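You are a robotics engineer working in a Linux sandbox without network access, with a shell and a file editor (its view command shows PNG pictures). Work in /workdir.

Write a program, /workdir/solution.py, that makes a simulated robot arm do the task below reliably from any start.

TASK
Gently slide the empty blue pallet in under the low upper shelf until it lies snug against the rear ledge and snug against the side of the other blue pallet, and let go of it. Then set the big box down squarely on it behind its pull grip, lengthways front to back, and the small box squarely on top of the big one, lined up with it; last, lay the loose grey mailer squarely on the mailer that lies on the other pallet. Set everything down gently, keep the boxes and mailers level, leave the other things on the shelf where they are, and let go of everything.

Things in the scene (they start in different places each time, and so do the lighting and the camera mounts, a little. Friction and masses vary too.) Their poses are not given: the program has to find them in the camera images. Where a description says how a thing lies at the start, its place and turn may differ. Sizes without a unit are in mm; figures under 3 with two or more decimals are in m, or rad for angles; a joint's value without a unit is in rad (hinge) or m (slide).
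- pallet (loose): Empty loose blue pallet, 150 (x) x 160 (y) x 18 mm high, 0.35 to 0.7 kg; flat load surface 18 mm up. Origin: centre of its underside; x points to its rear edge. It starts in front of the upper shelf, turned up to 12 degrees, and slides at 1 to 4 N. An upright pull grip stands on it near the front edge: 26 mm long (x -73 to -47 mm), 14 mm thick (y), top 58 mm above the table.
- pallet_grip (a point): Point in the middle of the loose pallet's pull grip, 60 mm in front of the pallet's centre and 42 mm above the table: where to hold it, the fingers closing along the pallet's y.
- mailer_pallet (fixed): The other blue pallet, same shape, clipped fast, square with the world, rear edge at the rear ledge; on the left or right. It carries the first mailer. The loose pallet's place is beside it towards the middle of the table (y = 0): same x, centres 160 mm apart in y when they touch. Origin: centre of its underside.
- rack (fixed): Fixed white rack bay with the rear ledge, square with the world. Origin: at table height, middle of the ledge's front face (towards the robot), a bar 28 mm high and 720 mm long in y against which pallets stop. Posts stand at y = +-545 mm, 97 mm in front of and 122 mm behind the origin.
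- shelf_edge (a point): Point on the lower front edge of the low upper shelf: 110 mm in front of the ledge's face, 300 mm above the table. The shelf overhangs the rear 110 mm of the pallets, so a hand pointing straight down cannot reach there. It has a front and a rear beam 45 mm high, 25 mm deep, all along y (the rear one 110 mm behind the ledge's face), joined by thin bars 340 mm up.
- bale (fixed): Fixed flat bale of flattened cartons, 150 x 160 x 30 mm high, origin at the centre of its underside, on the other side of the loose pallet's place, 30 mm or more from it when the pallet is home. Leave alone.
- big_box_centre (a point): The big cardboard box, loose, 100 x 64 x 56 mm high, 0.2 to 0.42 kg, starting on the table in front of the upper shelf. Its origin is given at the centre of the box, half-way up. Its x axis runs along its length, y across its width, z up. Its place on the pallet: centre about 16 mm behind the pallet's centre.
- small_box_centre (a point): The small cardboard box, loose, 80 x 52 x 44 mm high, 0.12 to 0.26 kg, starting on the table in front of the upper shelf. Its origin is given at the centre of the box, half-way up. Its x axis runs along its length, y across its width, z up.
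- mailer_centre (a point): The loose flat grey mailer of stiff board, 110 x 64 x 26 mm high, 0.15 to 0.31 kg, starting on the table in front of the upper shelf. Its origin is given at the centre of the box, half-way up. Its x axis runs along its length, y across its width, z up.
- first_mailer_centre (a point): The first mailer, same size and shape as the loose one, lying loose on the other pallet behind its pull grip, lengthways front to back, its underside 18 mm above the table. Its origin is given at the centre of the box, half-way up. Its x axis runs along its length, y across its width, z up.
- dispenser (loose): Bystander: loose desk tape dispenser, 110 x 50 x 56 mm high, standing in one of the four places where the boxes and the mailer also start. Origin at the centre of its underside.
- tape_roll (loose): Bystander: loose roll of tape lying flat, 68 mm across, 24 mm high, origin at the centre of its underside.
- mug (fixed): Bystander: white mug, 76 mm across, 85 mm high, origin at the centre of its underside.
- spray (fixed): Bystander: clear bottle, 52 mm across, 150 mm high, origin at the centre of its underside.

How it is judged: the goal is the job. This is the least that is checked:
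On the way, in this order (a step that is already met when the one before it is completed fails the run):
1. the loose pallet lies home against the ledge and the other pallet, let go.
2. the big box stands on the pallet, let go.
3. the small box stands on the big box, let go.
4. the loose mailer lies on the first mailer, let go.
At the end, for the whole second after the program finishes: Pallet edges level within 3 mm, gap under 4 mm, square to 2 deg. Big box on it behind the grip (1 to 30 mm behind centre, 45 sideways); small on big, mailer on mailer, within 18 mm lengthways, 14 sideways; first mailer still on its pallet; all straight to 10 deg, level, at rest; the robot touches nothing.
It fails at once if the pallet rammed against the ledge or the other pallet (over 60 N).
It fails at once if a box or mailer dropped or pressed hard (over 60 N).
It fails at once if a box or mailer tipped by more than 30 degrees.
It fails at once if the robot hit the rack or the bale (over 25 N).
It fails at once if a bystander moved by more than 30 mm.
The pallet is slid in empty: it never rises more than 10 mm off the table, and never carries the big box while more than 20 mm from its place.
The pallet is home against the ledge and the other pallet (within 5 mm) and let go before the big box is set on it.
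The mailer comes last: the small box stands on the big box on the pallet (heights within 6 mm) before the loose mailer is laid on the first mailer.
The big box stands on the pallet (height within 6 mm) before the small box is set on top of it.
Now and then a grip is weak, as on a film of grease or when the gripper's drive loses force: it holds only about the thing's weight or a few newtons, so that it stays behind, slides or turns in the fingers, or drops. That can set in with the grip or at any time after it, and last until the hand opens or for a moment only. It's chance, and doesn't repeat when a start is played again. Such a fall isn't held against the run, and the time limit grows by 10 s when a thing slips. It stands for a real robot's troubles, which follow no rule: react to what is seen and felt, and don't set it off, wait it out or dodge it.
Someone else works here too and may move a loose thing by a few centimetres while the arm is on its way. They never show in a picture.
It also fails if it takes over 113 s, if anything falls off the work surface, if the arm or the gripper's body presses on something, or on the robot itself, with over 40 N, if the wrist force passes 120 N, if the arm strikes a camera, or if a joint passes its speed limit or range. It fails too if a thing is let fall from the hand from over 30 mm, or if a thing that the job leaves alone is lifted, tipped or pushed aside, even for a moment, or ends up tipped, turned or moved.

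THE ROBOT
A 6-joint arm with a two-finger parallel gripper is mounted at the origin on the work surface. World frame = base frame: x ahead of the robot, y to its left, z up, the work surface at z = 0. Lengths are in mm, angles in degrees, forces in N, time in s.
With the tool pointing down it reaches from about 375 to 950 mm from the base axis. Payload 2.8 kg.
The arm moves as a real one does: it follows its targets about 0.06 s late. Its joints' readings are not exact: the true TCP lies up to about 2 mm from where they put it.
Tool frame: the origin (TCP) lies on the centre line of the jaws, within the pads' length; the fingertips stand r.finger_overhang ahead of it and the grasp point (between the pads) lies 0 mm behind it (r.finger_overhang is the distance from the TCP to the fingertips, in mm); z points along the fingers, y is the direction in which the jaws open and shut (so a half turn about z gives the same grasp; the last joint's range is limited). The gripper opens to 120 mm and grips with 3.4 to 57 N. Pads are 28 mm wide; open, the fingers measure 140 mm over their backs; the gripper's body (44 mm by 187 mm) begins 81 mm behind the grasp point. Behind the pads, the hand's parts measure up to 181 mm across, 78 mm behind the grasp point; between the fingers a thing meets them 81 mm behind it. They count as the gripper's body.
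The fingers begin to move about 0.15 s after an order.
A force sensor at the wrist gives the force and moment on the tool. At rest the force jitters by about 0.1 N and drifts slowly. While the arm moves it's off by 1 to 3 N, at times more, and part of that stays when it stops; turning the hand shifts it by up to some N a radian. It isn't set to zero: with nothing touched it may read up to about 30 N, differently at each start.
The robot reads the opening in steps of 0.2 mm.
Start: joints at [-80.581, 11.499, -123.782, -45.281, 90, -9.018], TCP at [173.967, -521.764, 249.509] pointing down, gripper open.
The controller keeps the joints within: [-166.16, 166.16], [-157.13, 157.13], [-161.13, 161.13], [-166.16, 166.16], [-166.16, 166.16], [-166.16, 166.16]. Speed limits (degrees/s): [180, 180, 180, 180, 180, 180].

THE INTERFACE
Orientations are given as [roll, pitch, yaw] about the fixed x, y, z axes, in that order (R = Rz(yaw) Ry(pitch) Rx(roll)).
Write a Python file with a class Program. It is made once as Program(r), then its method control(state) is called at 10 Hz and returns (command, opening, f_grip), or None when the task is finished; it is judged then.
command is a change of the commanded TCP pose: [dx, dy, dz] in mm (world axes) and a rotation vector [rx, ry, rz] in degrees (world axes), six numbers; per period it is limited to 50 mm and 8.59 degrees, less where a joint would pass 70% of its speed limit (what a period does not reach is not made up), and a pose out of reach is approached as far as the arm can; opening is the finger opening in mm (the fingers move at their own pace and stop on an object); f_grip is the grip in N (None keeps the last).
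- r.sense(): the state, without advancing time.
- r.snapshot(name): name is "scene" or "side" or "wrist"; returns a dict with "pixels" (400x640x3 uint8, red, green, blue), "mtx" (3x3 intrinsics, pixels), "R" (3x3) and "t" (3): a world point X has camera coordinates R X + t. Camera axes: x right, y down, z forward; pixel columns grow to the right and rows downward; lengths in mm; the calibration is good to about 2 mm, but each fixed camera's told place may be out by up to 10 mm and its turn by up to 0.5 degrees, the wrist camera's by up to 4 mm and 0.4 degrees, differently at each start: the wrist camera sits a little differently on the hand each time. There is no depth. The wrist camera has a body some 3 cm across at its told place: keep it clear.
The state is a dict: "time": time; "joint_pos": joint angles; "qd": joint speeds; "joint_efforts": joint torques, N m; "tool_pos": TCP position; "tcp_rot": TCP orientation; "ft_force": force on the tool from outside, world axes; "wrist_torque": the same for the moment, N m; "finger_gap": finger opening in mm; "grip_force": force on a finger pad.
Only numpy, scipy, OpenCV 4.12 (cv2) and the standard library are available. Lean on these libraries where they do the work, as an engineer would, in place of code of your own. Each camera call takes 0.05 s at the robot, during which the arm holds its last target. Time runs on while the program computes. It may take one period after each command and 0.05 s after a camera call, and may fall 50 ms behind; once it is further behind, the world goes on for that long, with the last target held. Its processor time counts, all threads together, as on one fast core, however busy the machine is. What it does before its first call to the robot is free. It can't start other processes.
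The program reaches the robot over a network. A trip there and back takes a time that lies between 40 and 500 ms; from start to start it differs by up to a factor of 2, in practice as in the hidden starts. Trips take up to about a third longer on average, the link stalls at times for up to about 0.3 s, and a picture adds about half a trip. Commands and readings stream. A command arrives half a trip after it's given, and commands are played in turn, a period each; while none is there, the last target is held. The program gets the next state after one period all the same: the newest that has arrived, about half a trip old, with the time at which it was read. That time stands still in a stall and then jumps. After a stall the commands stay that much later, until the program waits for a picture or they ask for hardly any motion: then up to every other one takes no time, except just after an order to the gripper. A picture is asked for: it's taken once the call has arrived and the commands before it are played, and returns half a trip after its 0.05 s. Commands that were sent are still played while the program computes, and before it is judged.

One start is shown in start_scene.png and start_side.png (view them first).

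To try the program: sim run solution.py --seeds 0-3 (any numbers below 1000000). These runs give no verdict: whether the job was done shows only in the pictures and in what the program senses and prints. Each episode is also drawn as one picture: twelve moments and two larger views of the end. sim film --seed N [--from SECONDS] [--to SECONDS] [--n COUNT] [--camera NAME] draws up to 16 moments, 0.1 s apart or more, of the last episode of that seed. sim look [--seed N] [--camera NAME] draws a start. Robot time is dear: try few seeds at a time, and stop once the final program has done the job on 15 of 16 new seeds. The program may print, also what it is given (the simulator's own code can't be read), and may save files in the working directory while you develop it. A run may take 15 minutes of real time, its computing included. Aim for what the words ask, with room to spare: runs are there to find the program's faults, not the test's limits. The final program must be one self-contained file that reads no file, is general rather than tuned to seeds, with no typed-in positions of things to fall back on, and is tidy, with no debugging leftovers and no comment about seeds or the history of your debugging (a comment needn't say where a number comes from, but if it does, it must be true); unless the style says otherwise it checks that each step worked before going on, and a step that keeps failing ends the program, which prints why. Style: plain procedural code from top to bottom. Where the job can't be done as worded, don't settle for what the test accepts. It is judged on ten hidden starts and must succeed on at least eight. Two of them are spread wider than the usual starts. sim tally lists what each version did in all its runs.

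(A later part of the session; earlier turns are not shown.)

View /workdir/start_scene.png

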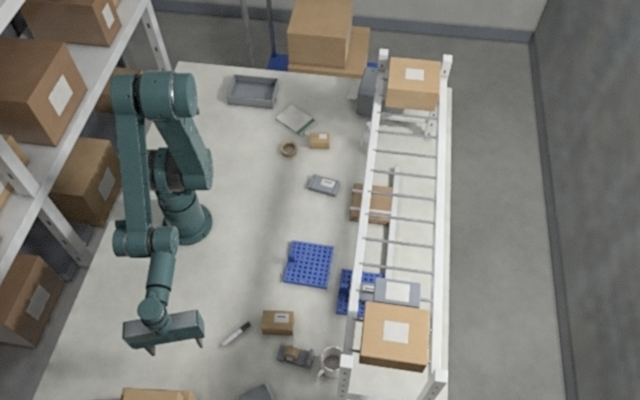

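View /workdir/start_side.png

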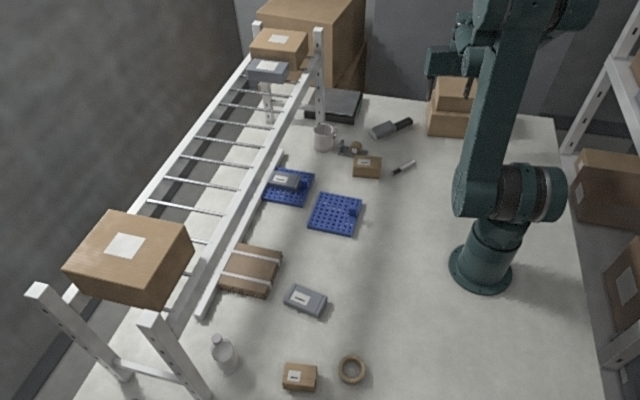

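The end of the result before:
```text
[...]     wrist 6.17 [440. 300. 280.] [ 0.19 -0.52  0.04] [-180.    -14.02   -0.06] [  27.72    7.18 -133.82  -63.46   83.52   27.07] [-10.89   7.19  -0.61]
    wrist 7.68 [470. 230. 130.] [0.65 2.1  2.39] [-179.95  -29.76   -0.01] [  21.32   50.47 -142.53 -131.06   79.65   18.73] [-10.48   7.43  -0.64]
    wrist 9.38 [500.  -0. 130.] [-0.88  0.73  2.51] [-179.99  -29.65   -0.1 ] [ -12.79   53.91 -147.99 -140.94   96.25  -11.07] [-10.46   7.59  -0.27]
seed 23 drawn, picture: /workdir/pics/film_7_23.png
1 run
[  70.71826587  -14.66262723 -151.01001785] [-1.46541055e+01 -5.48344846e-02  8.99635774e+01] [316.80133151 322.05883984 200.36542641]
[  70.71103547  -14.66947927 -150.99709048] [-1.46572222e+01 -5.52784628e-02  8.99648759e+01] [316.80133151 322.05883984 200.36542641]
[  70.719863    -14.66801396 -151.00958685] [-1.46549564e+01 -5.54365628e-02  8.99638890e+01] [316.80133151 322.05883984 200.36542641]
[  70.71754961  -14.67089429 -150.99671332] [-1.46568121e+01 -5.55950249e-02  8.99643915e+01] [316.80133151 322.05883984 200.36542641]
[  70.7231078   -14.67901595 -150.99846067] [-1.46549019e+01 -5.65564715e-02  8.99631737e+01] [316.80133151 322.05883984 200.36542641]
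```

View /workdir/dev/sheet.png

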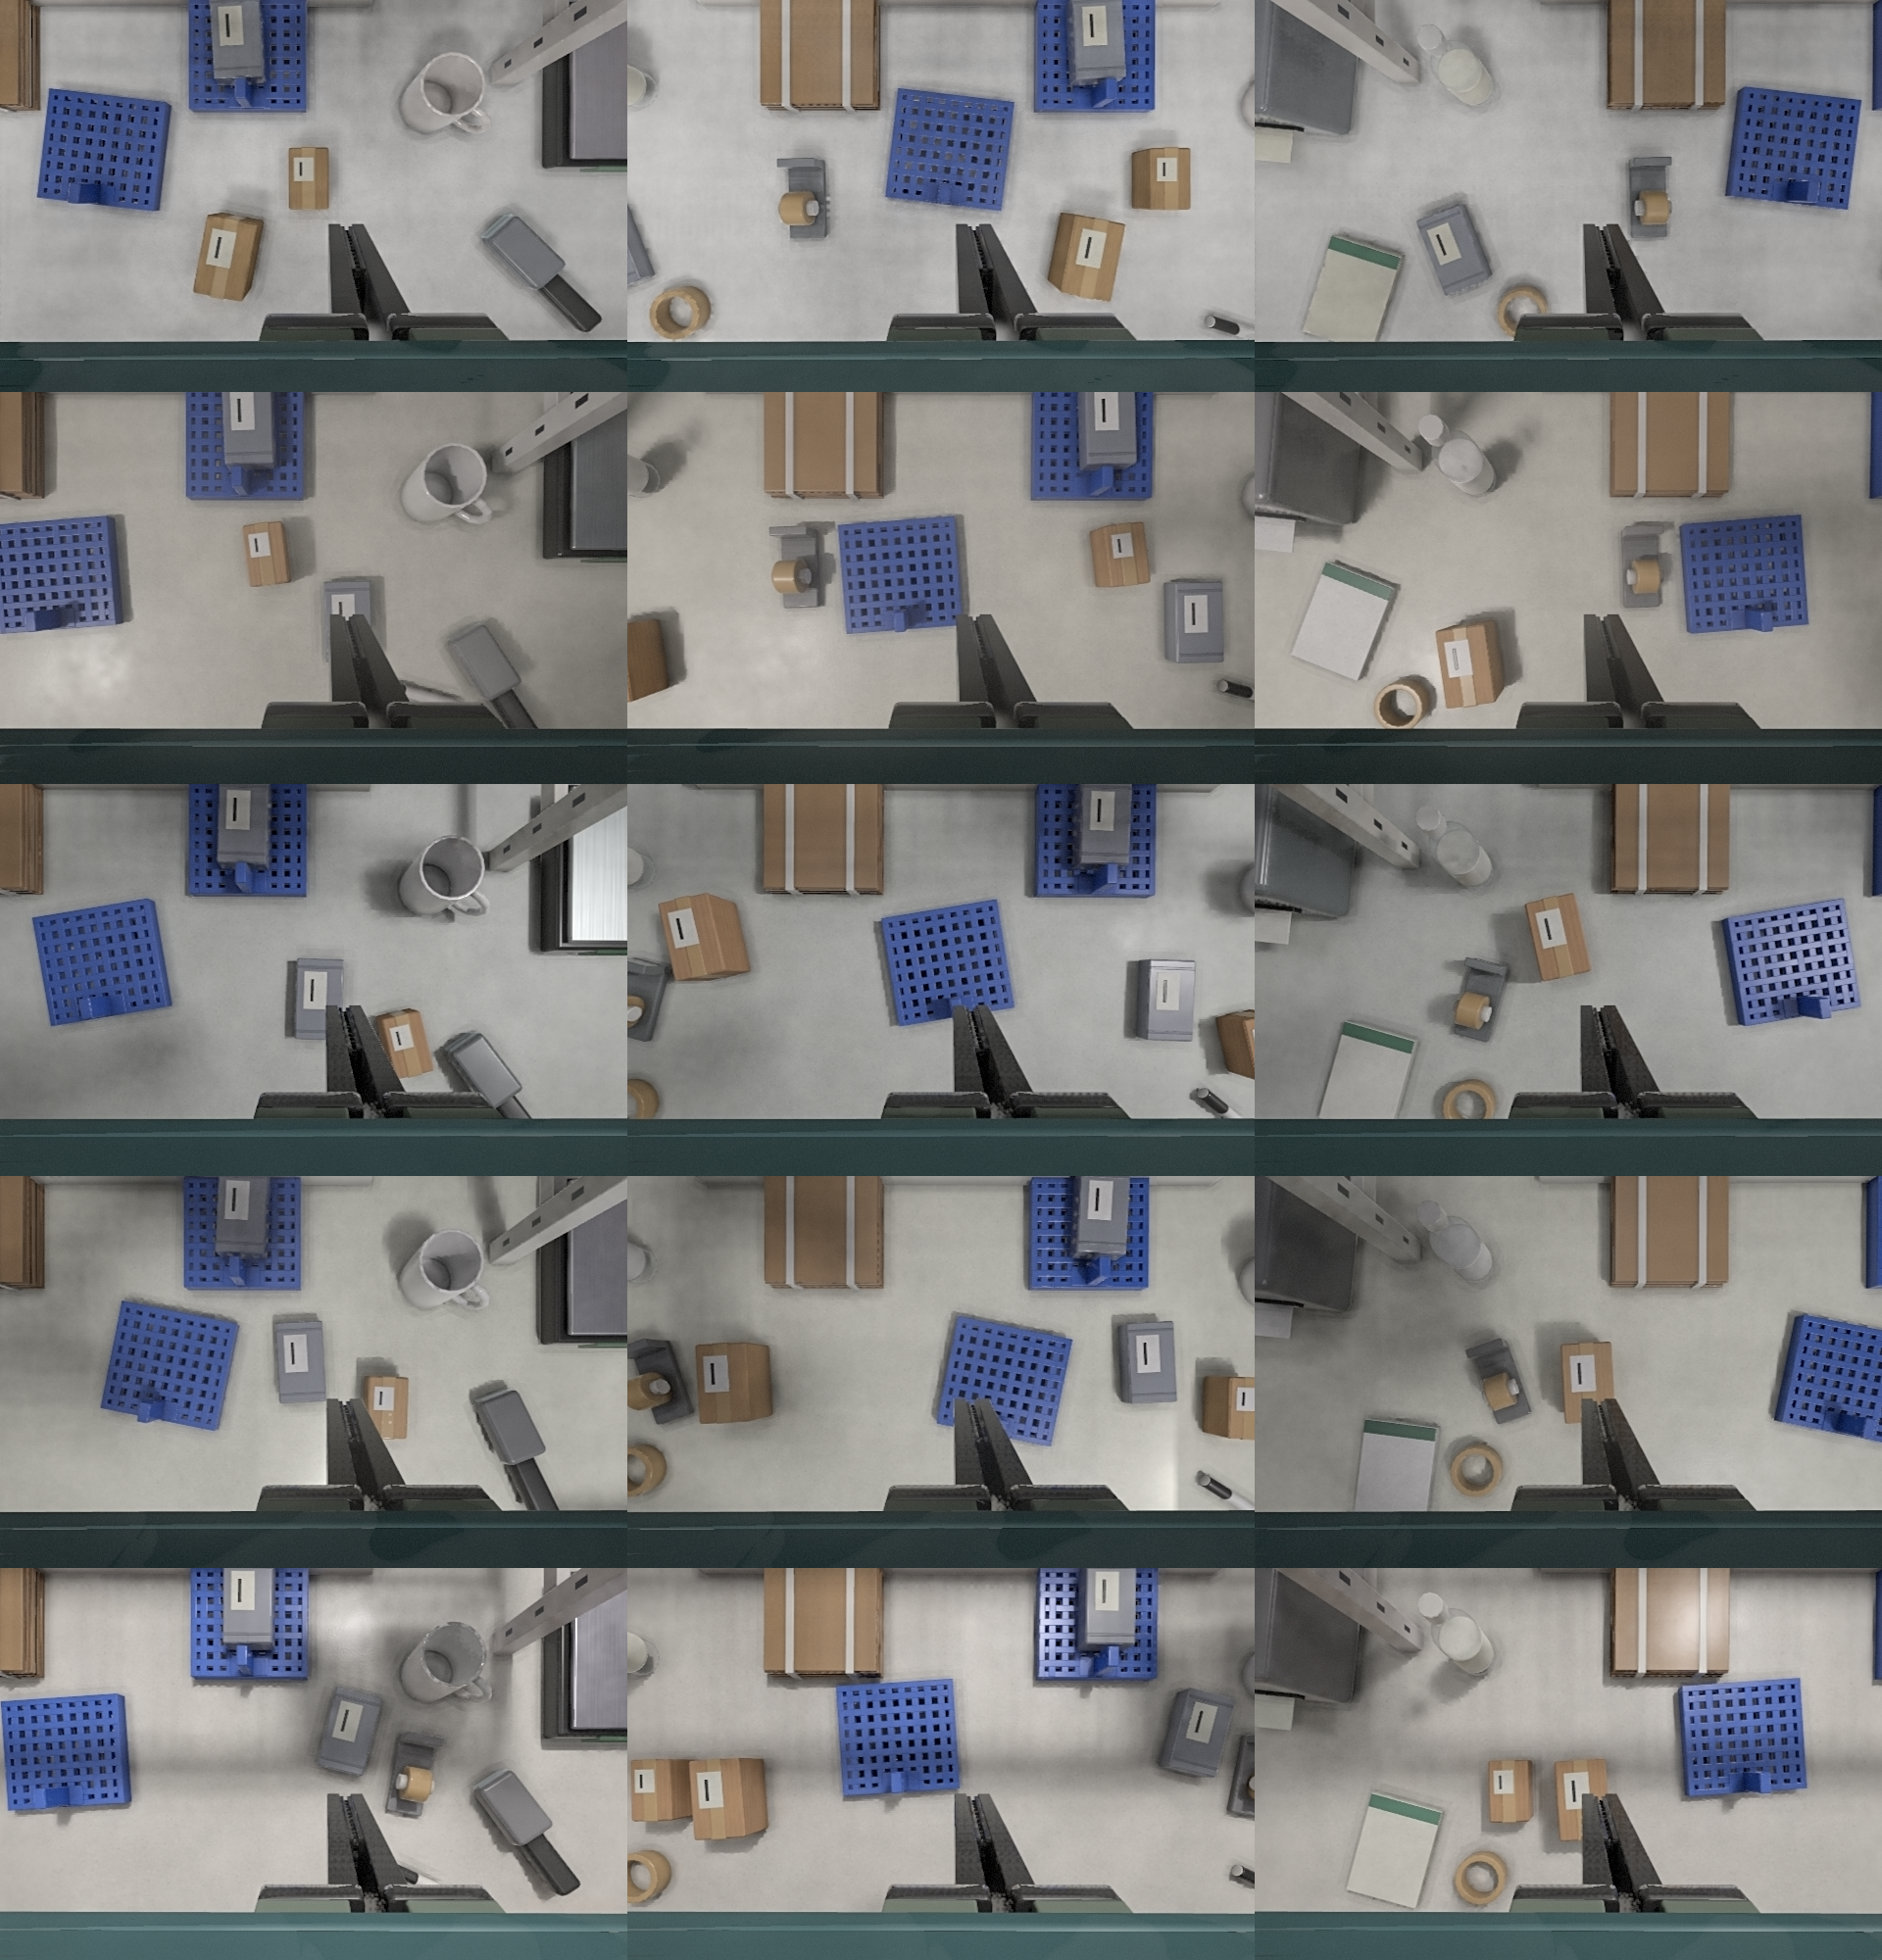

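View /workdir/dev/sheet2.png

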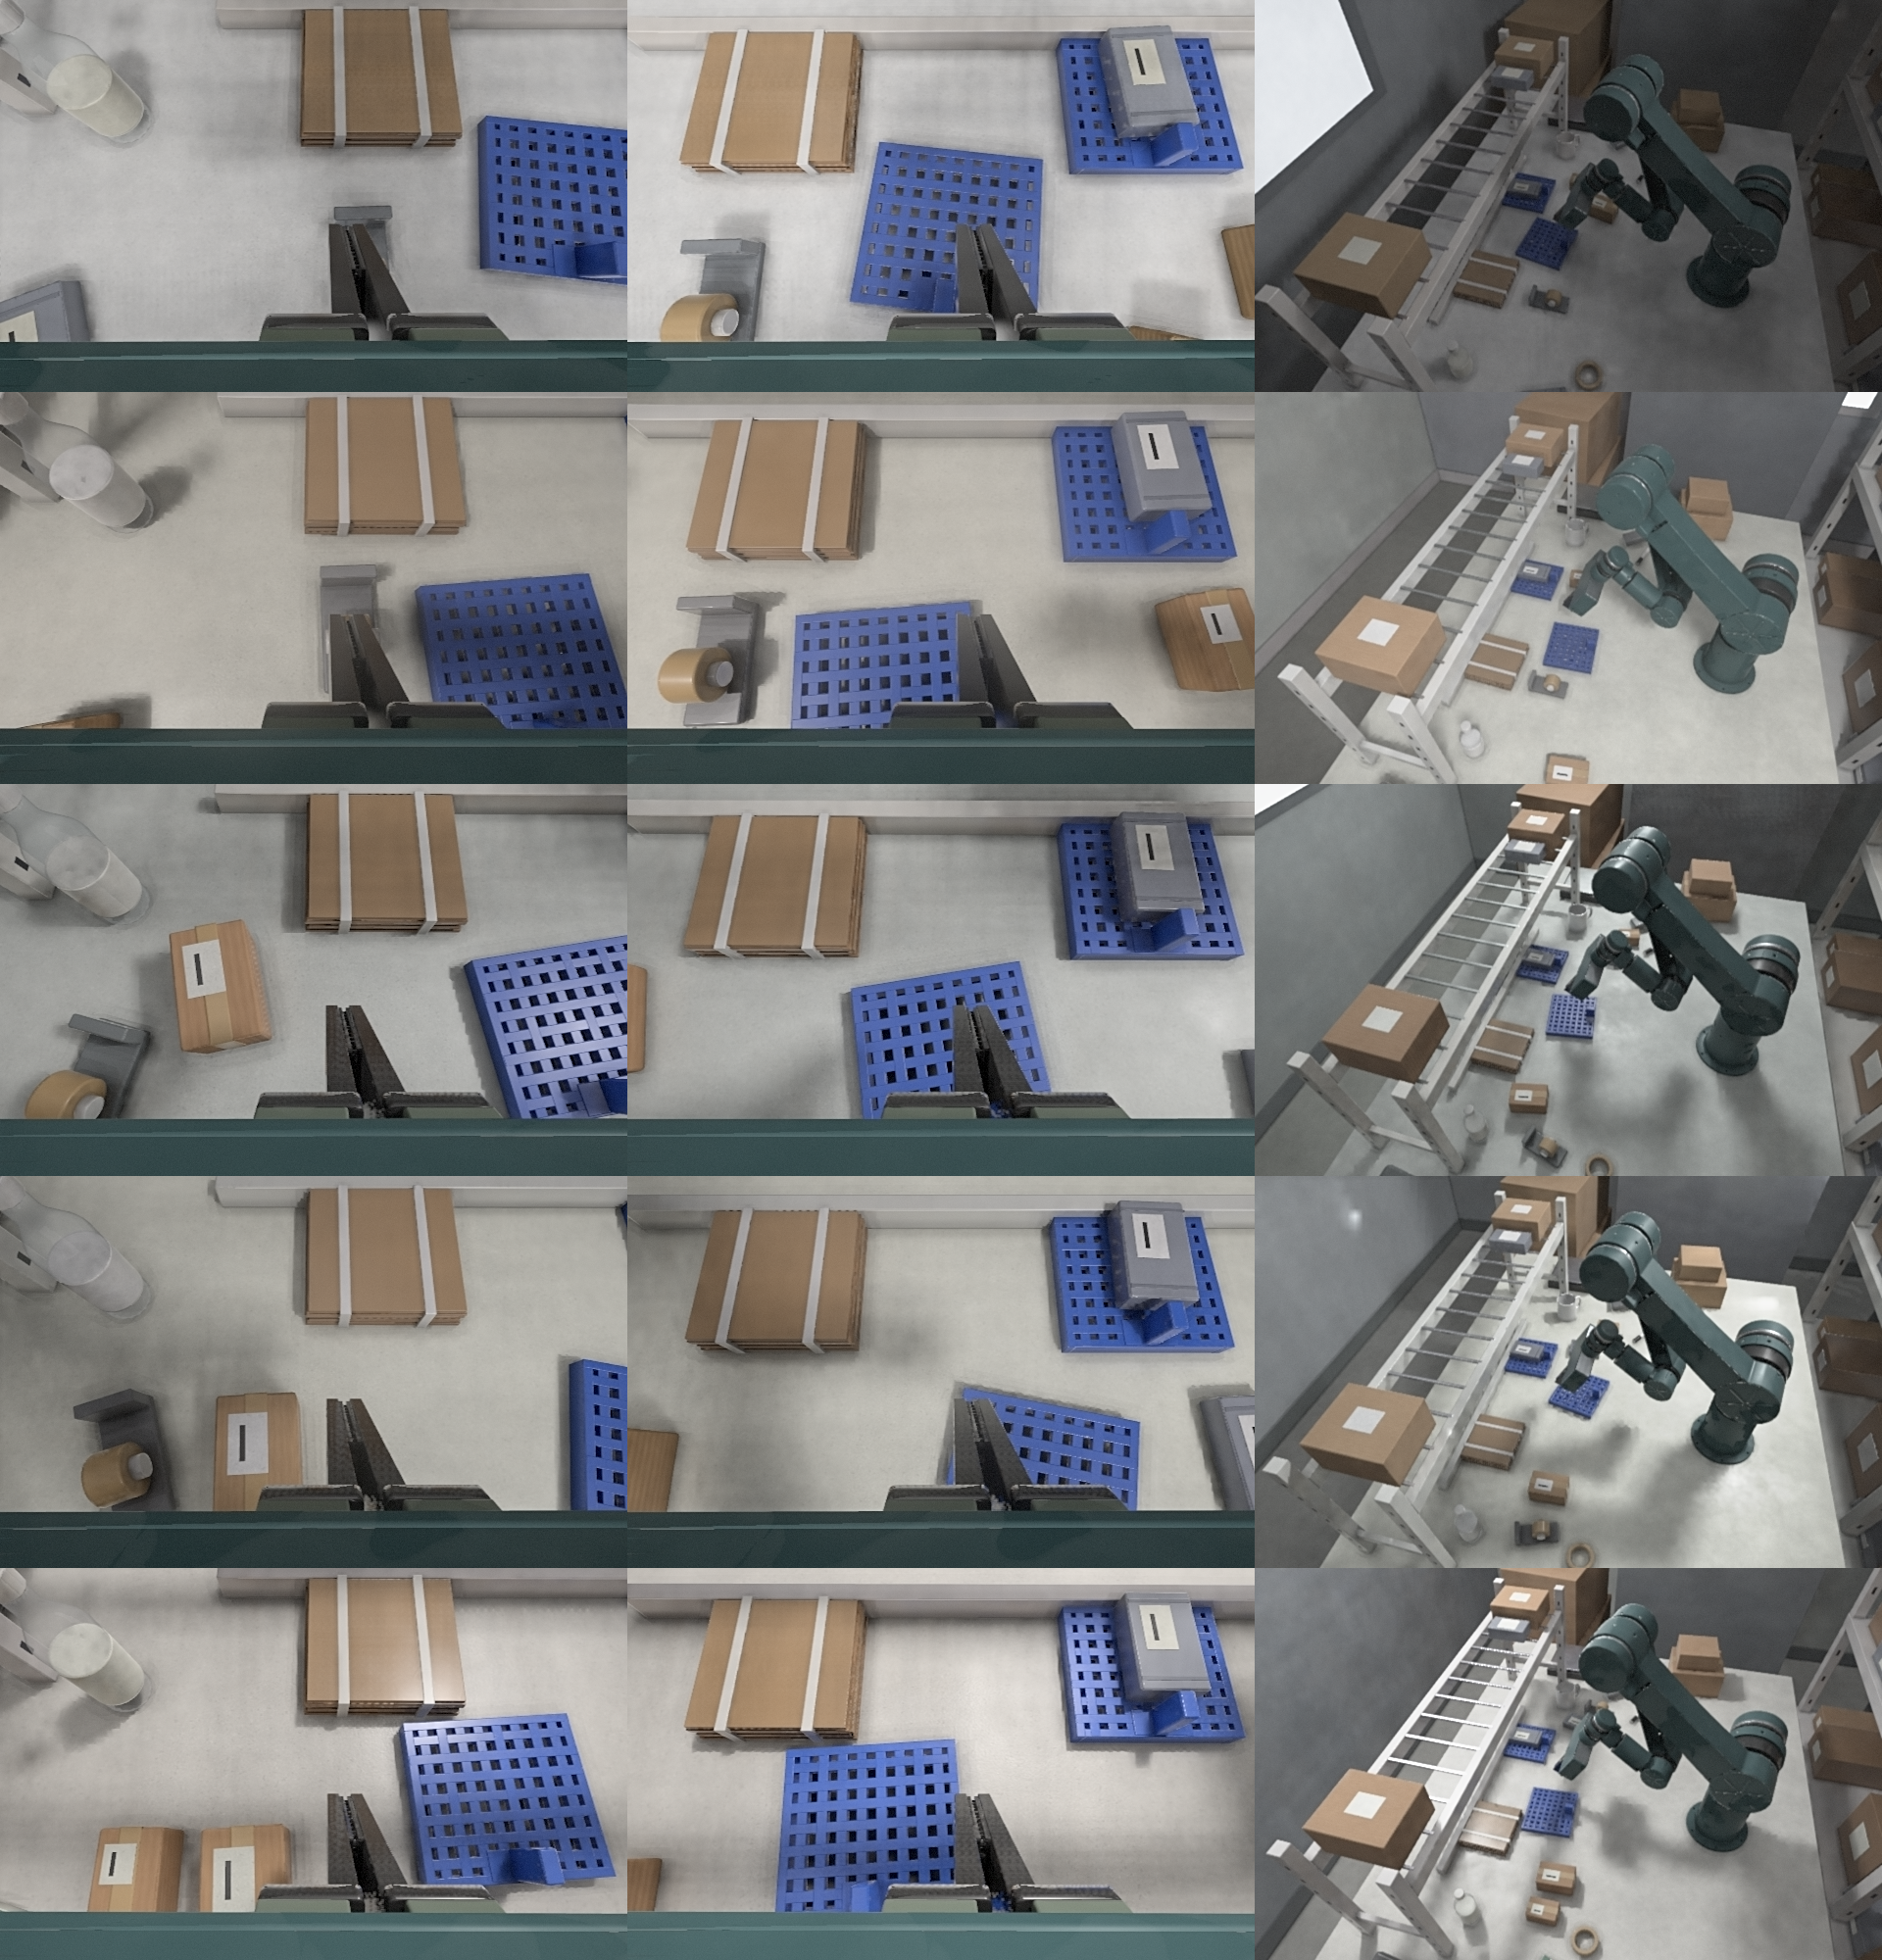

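```bash
cd /workdir; cat > dev/z.py <<'E'
import pickle,numpy as np,cv2
from scipy.spatial.transform import Rotation as Ro
out=[]
for s,k in ((9,5),(20,5),(23,6),(12,6)):
    c=pickle.load(open(f'dev/s2_{s}.pkl','rb'))[1][k]; st=c['st']; T=Ro.from_euler('xyz',st['tcp_rot'],degrees=True).as_matrix(); p=st['tool_pos']
    def pr(X): x=c['mtx']@(c['R']@X+c['t']); return x[:2]/x[2]
    u=(pr(p-150*T[:,2])+[20,0]).astype(int)-75
    im=cv2.resize(c['pixels'][u[1]:u[1]+150,u[0]:u[0]+150,::-1],None,fx=6,fy=6,interpolation=cv2.INTER_CUBIC)
    im=(255*(im/255.)**.7).astype(np.uint8)
    def P(X): return tuple(((pr(X)-u+.5)*6).astype(int))
    for b,r in ((0,0),(81,0),(151,0),(190,40),(229,40),(270,40)):
        cv2.circle(im,P(p-b*T[:,2]),3,(0,0,255),-1)
        if r: cv2.polylines(im,[np.array([P(p-b*T[:,2]+r*(np.cos(a)*T[:,0]+np.sin(a)*T[:,1])) for a in np.linspace(0,6.28,30)])],True,(0,255,255))
    cv2.circle(im,P(p+T@[70.7,-14.6,-151]),4,(255,0,255),-1)
    j4=p-229*T[:,2]-200*T[:,0]; cv2.circle(im,P(j4),4,(0,255,0),-1)
    cv2.polylines(im,[np.array([P(j4+45*(np.cos(a)*T[:,0]+np.sin(a)*T[:,2])) for a in np.linspace(0,6.28,30)])],True,(0,255,255))
    out.append(im)
cv2.imwrite('dev/sheet.png',np.vstack([np.hstack(out[:2]),np.hstack(out[2:])]))
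def rect(c,cx,cy,z,s=4,n=560):
    A=np.array([[0,-1/s,cx+n/2/s],[-1/s,0,cy+n/2/s],[0,0,z],[0,0,1]])
    H=c['mtx']@np.c_[c['R'],c['t']]@A
    return cv2.warpPerspective(c['pixels'][...,::-1],H,(n,n),flags=cv2.INTER_CUBIC|cv2.WARP_INVERSE_MAP)
def bp(c,u,v,z):
    o=-c['R'].T@c['t']; r=c['R'].T@np.linalg.inv(c['mtx'])@[u,v,1]; return (o+r*(z-o[2])/r[2])
out=[]
for s,k,u,v,z in ((12,3,218,205,56),(6,0,232,260,56),(6,0,315,180,44),(23,3,135,310,44),(9,4,545,65,44),(6,2,205,250,26),(20,0,307,188,26),(6,0,240,30,44),(23,2,262,228,44)):
    c=pickle.load(open(f'dev/s2_{s}.pkl','rb'))[1][k]; X=bp(c,u,v,z); print(X); im=rect(c,*X)
    for i in range(0,560,40): im[i,:8]=(0,0,255); im[:8,i]=(0,0,255)
    out.append(im)
cv2.imwrite('dev/sheet2.png',np.vstack([np.hstack(out[i:i+3]) for i in (0,3,6)]))
E
python3 dev/z.py
```

View /workdir/dev/sheet.png

View /workdir/dev/sheet2.png

```text
[518.96897428 329.93859521  56.        ]
[ 394.26188028 -174.62671456   56.        ]
[ 493.0090118  -276.11074275   44.        ]
[439.89067954 390.01317082  44.        ]
[ 685.2619351  -194.23749706   44.        ]
[402.15782134 469.20657292  26.        ]
[ 483.39877051 -265.18083317   26.        ]
[ 680.89898931 -181.99569724   44.        ]
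[432.91045219 390.21940857  44.        ]
```

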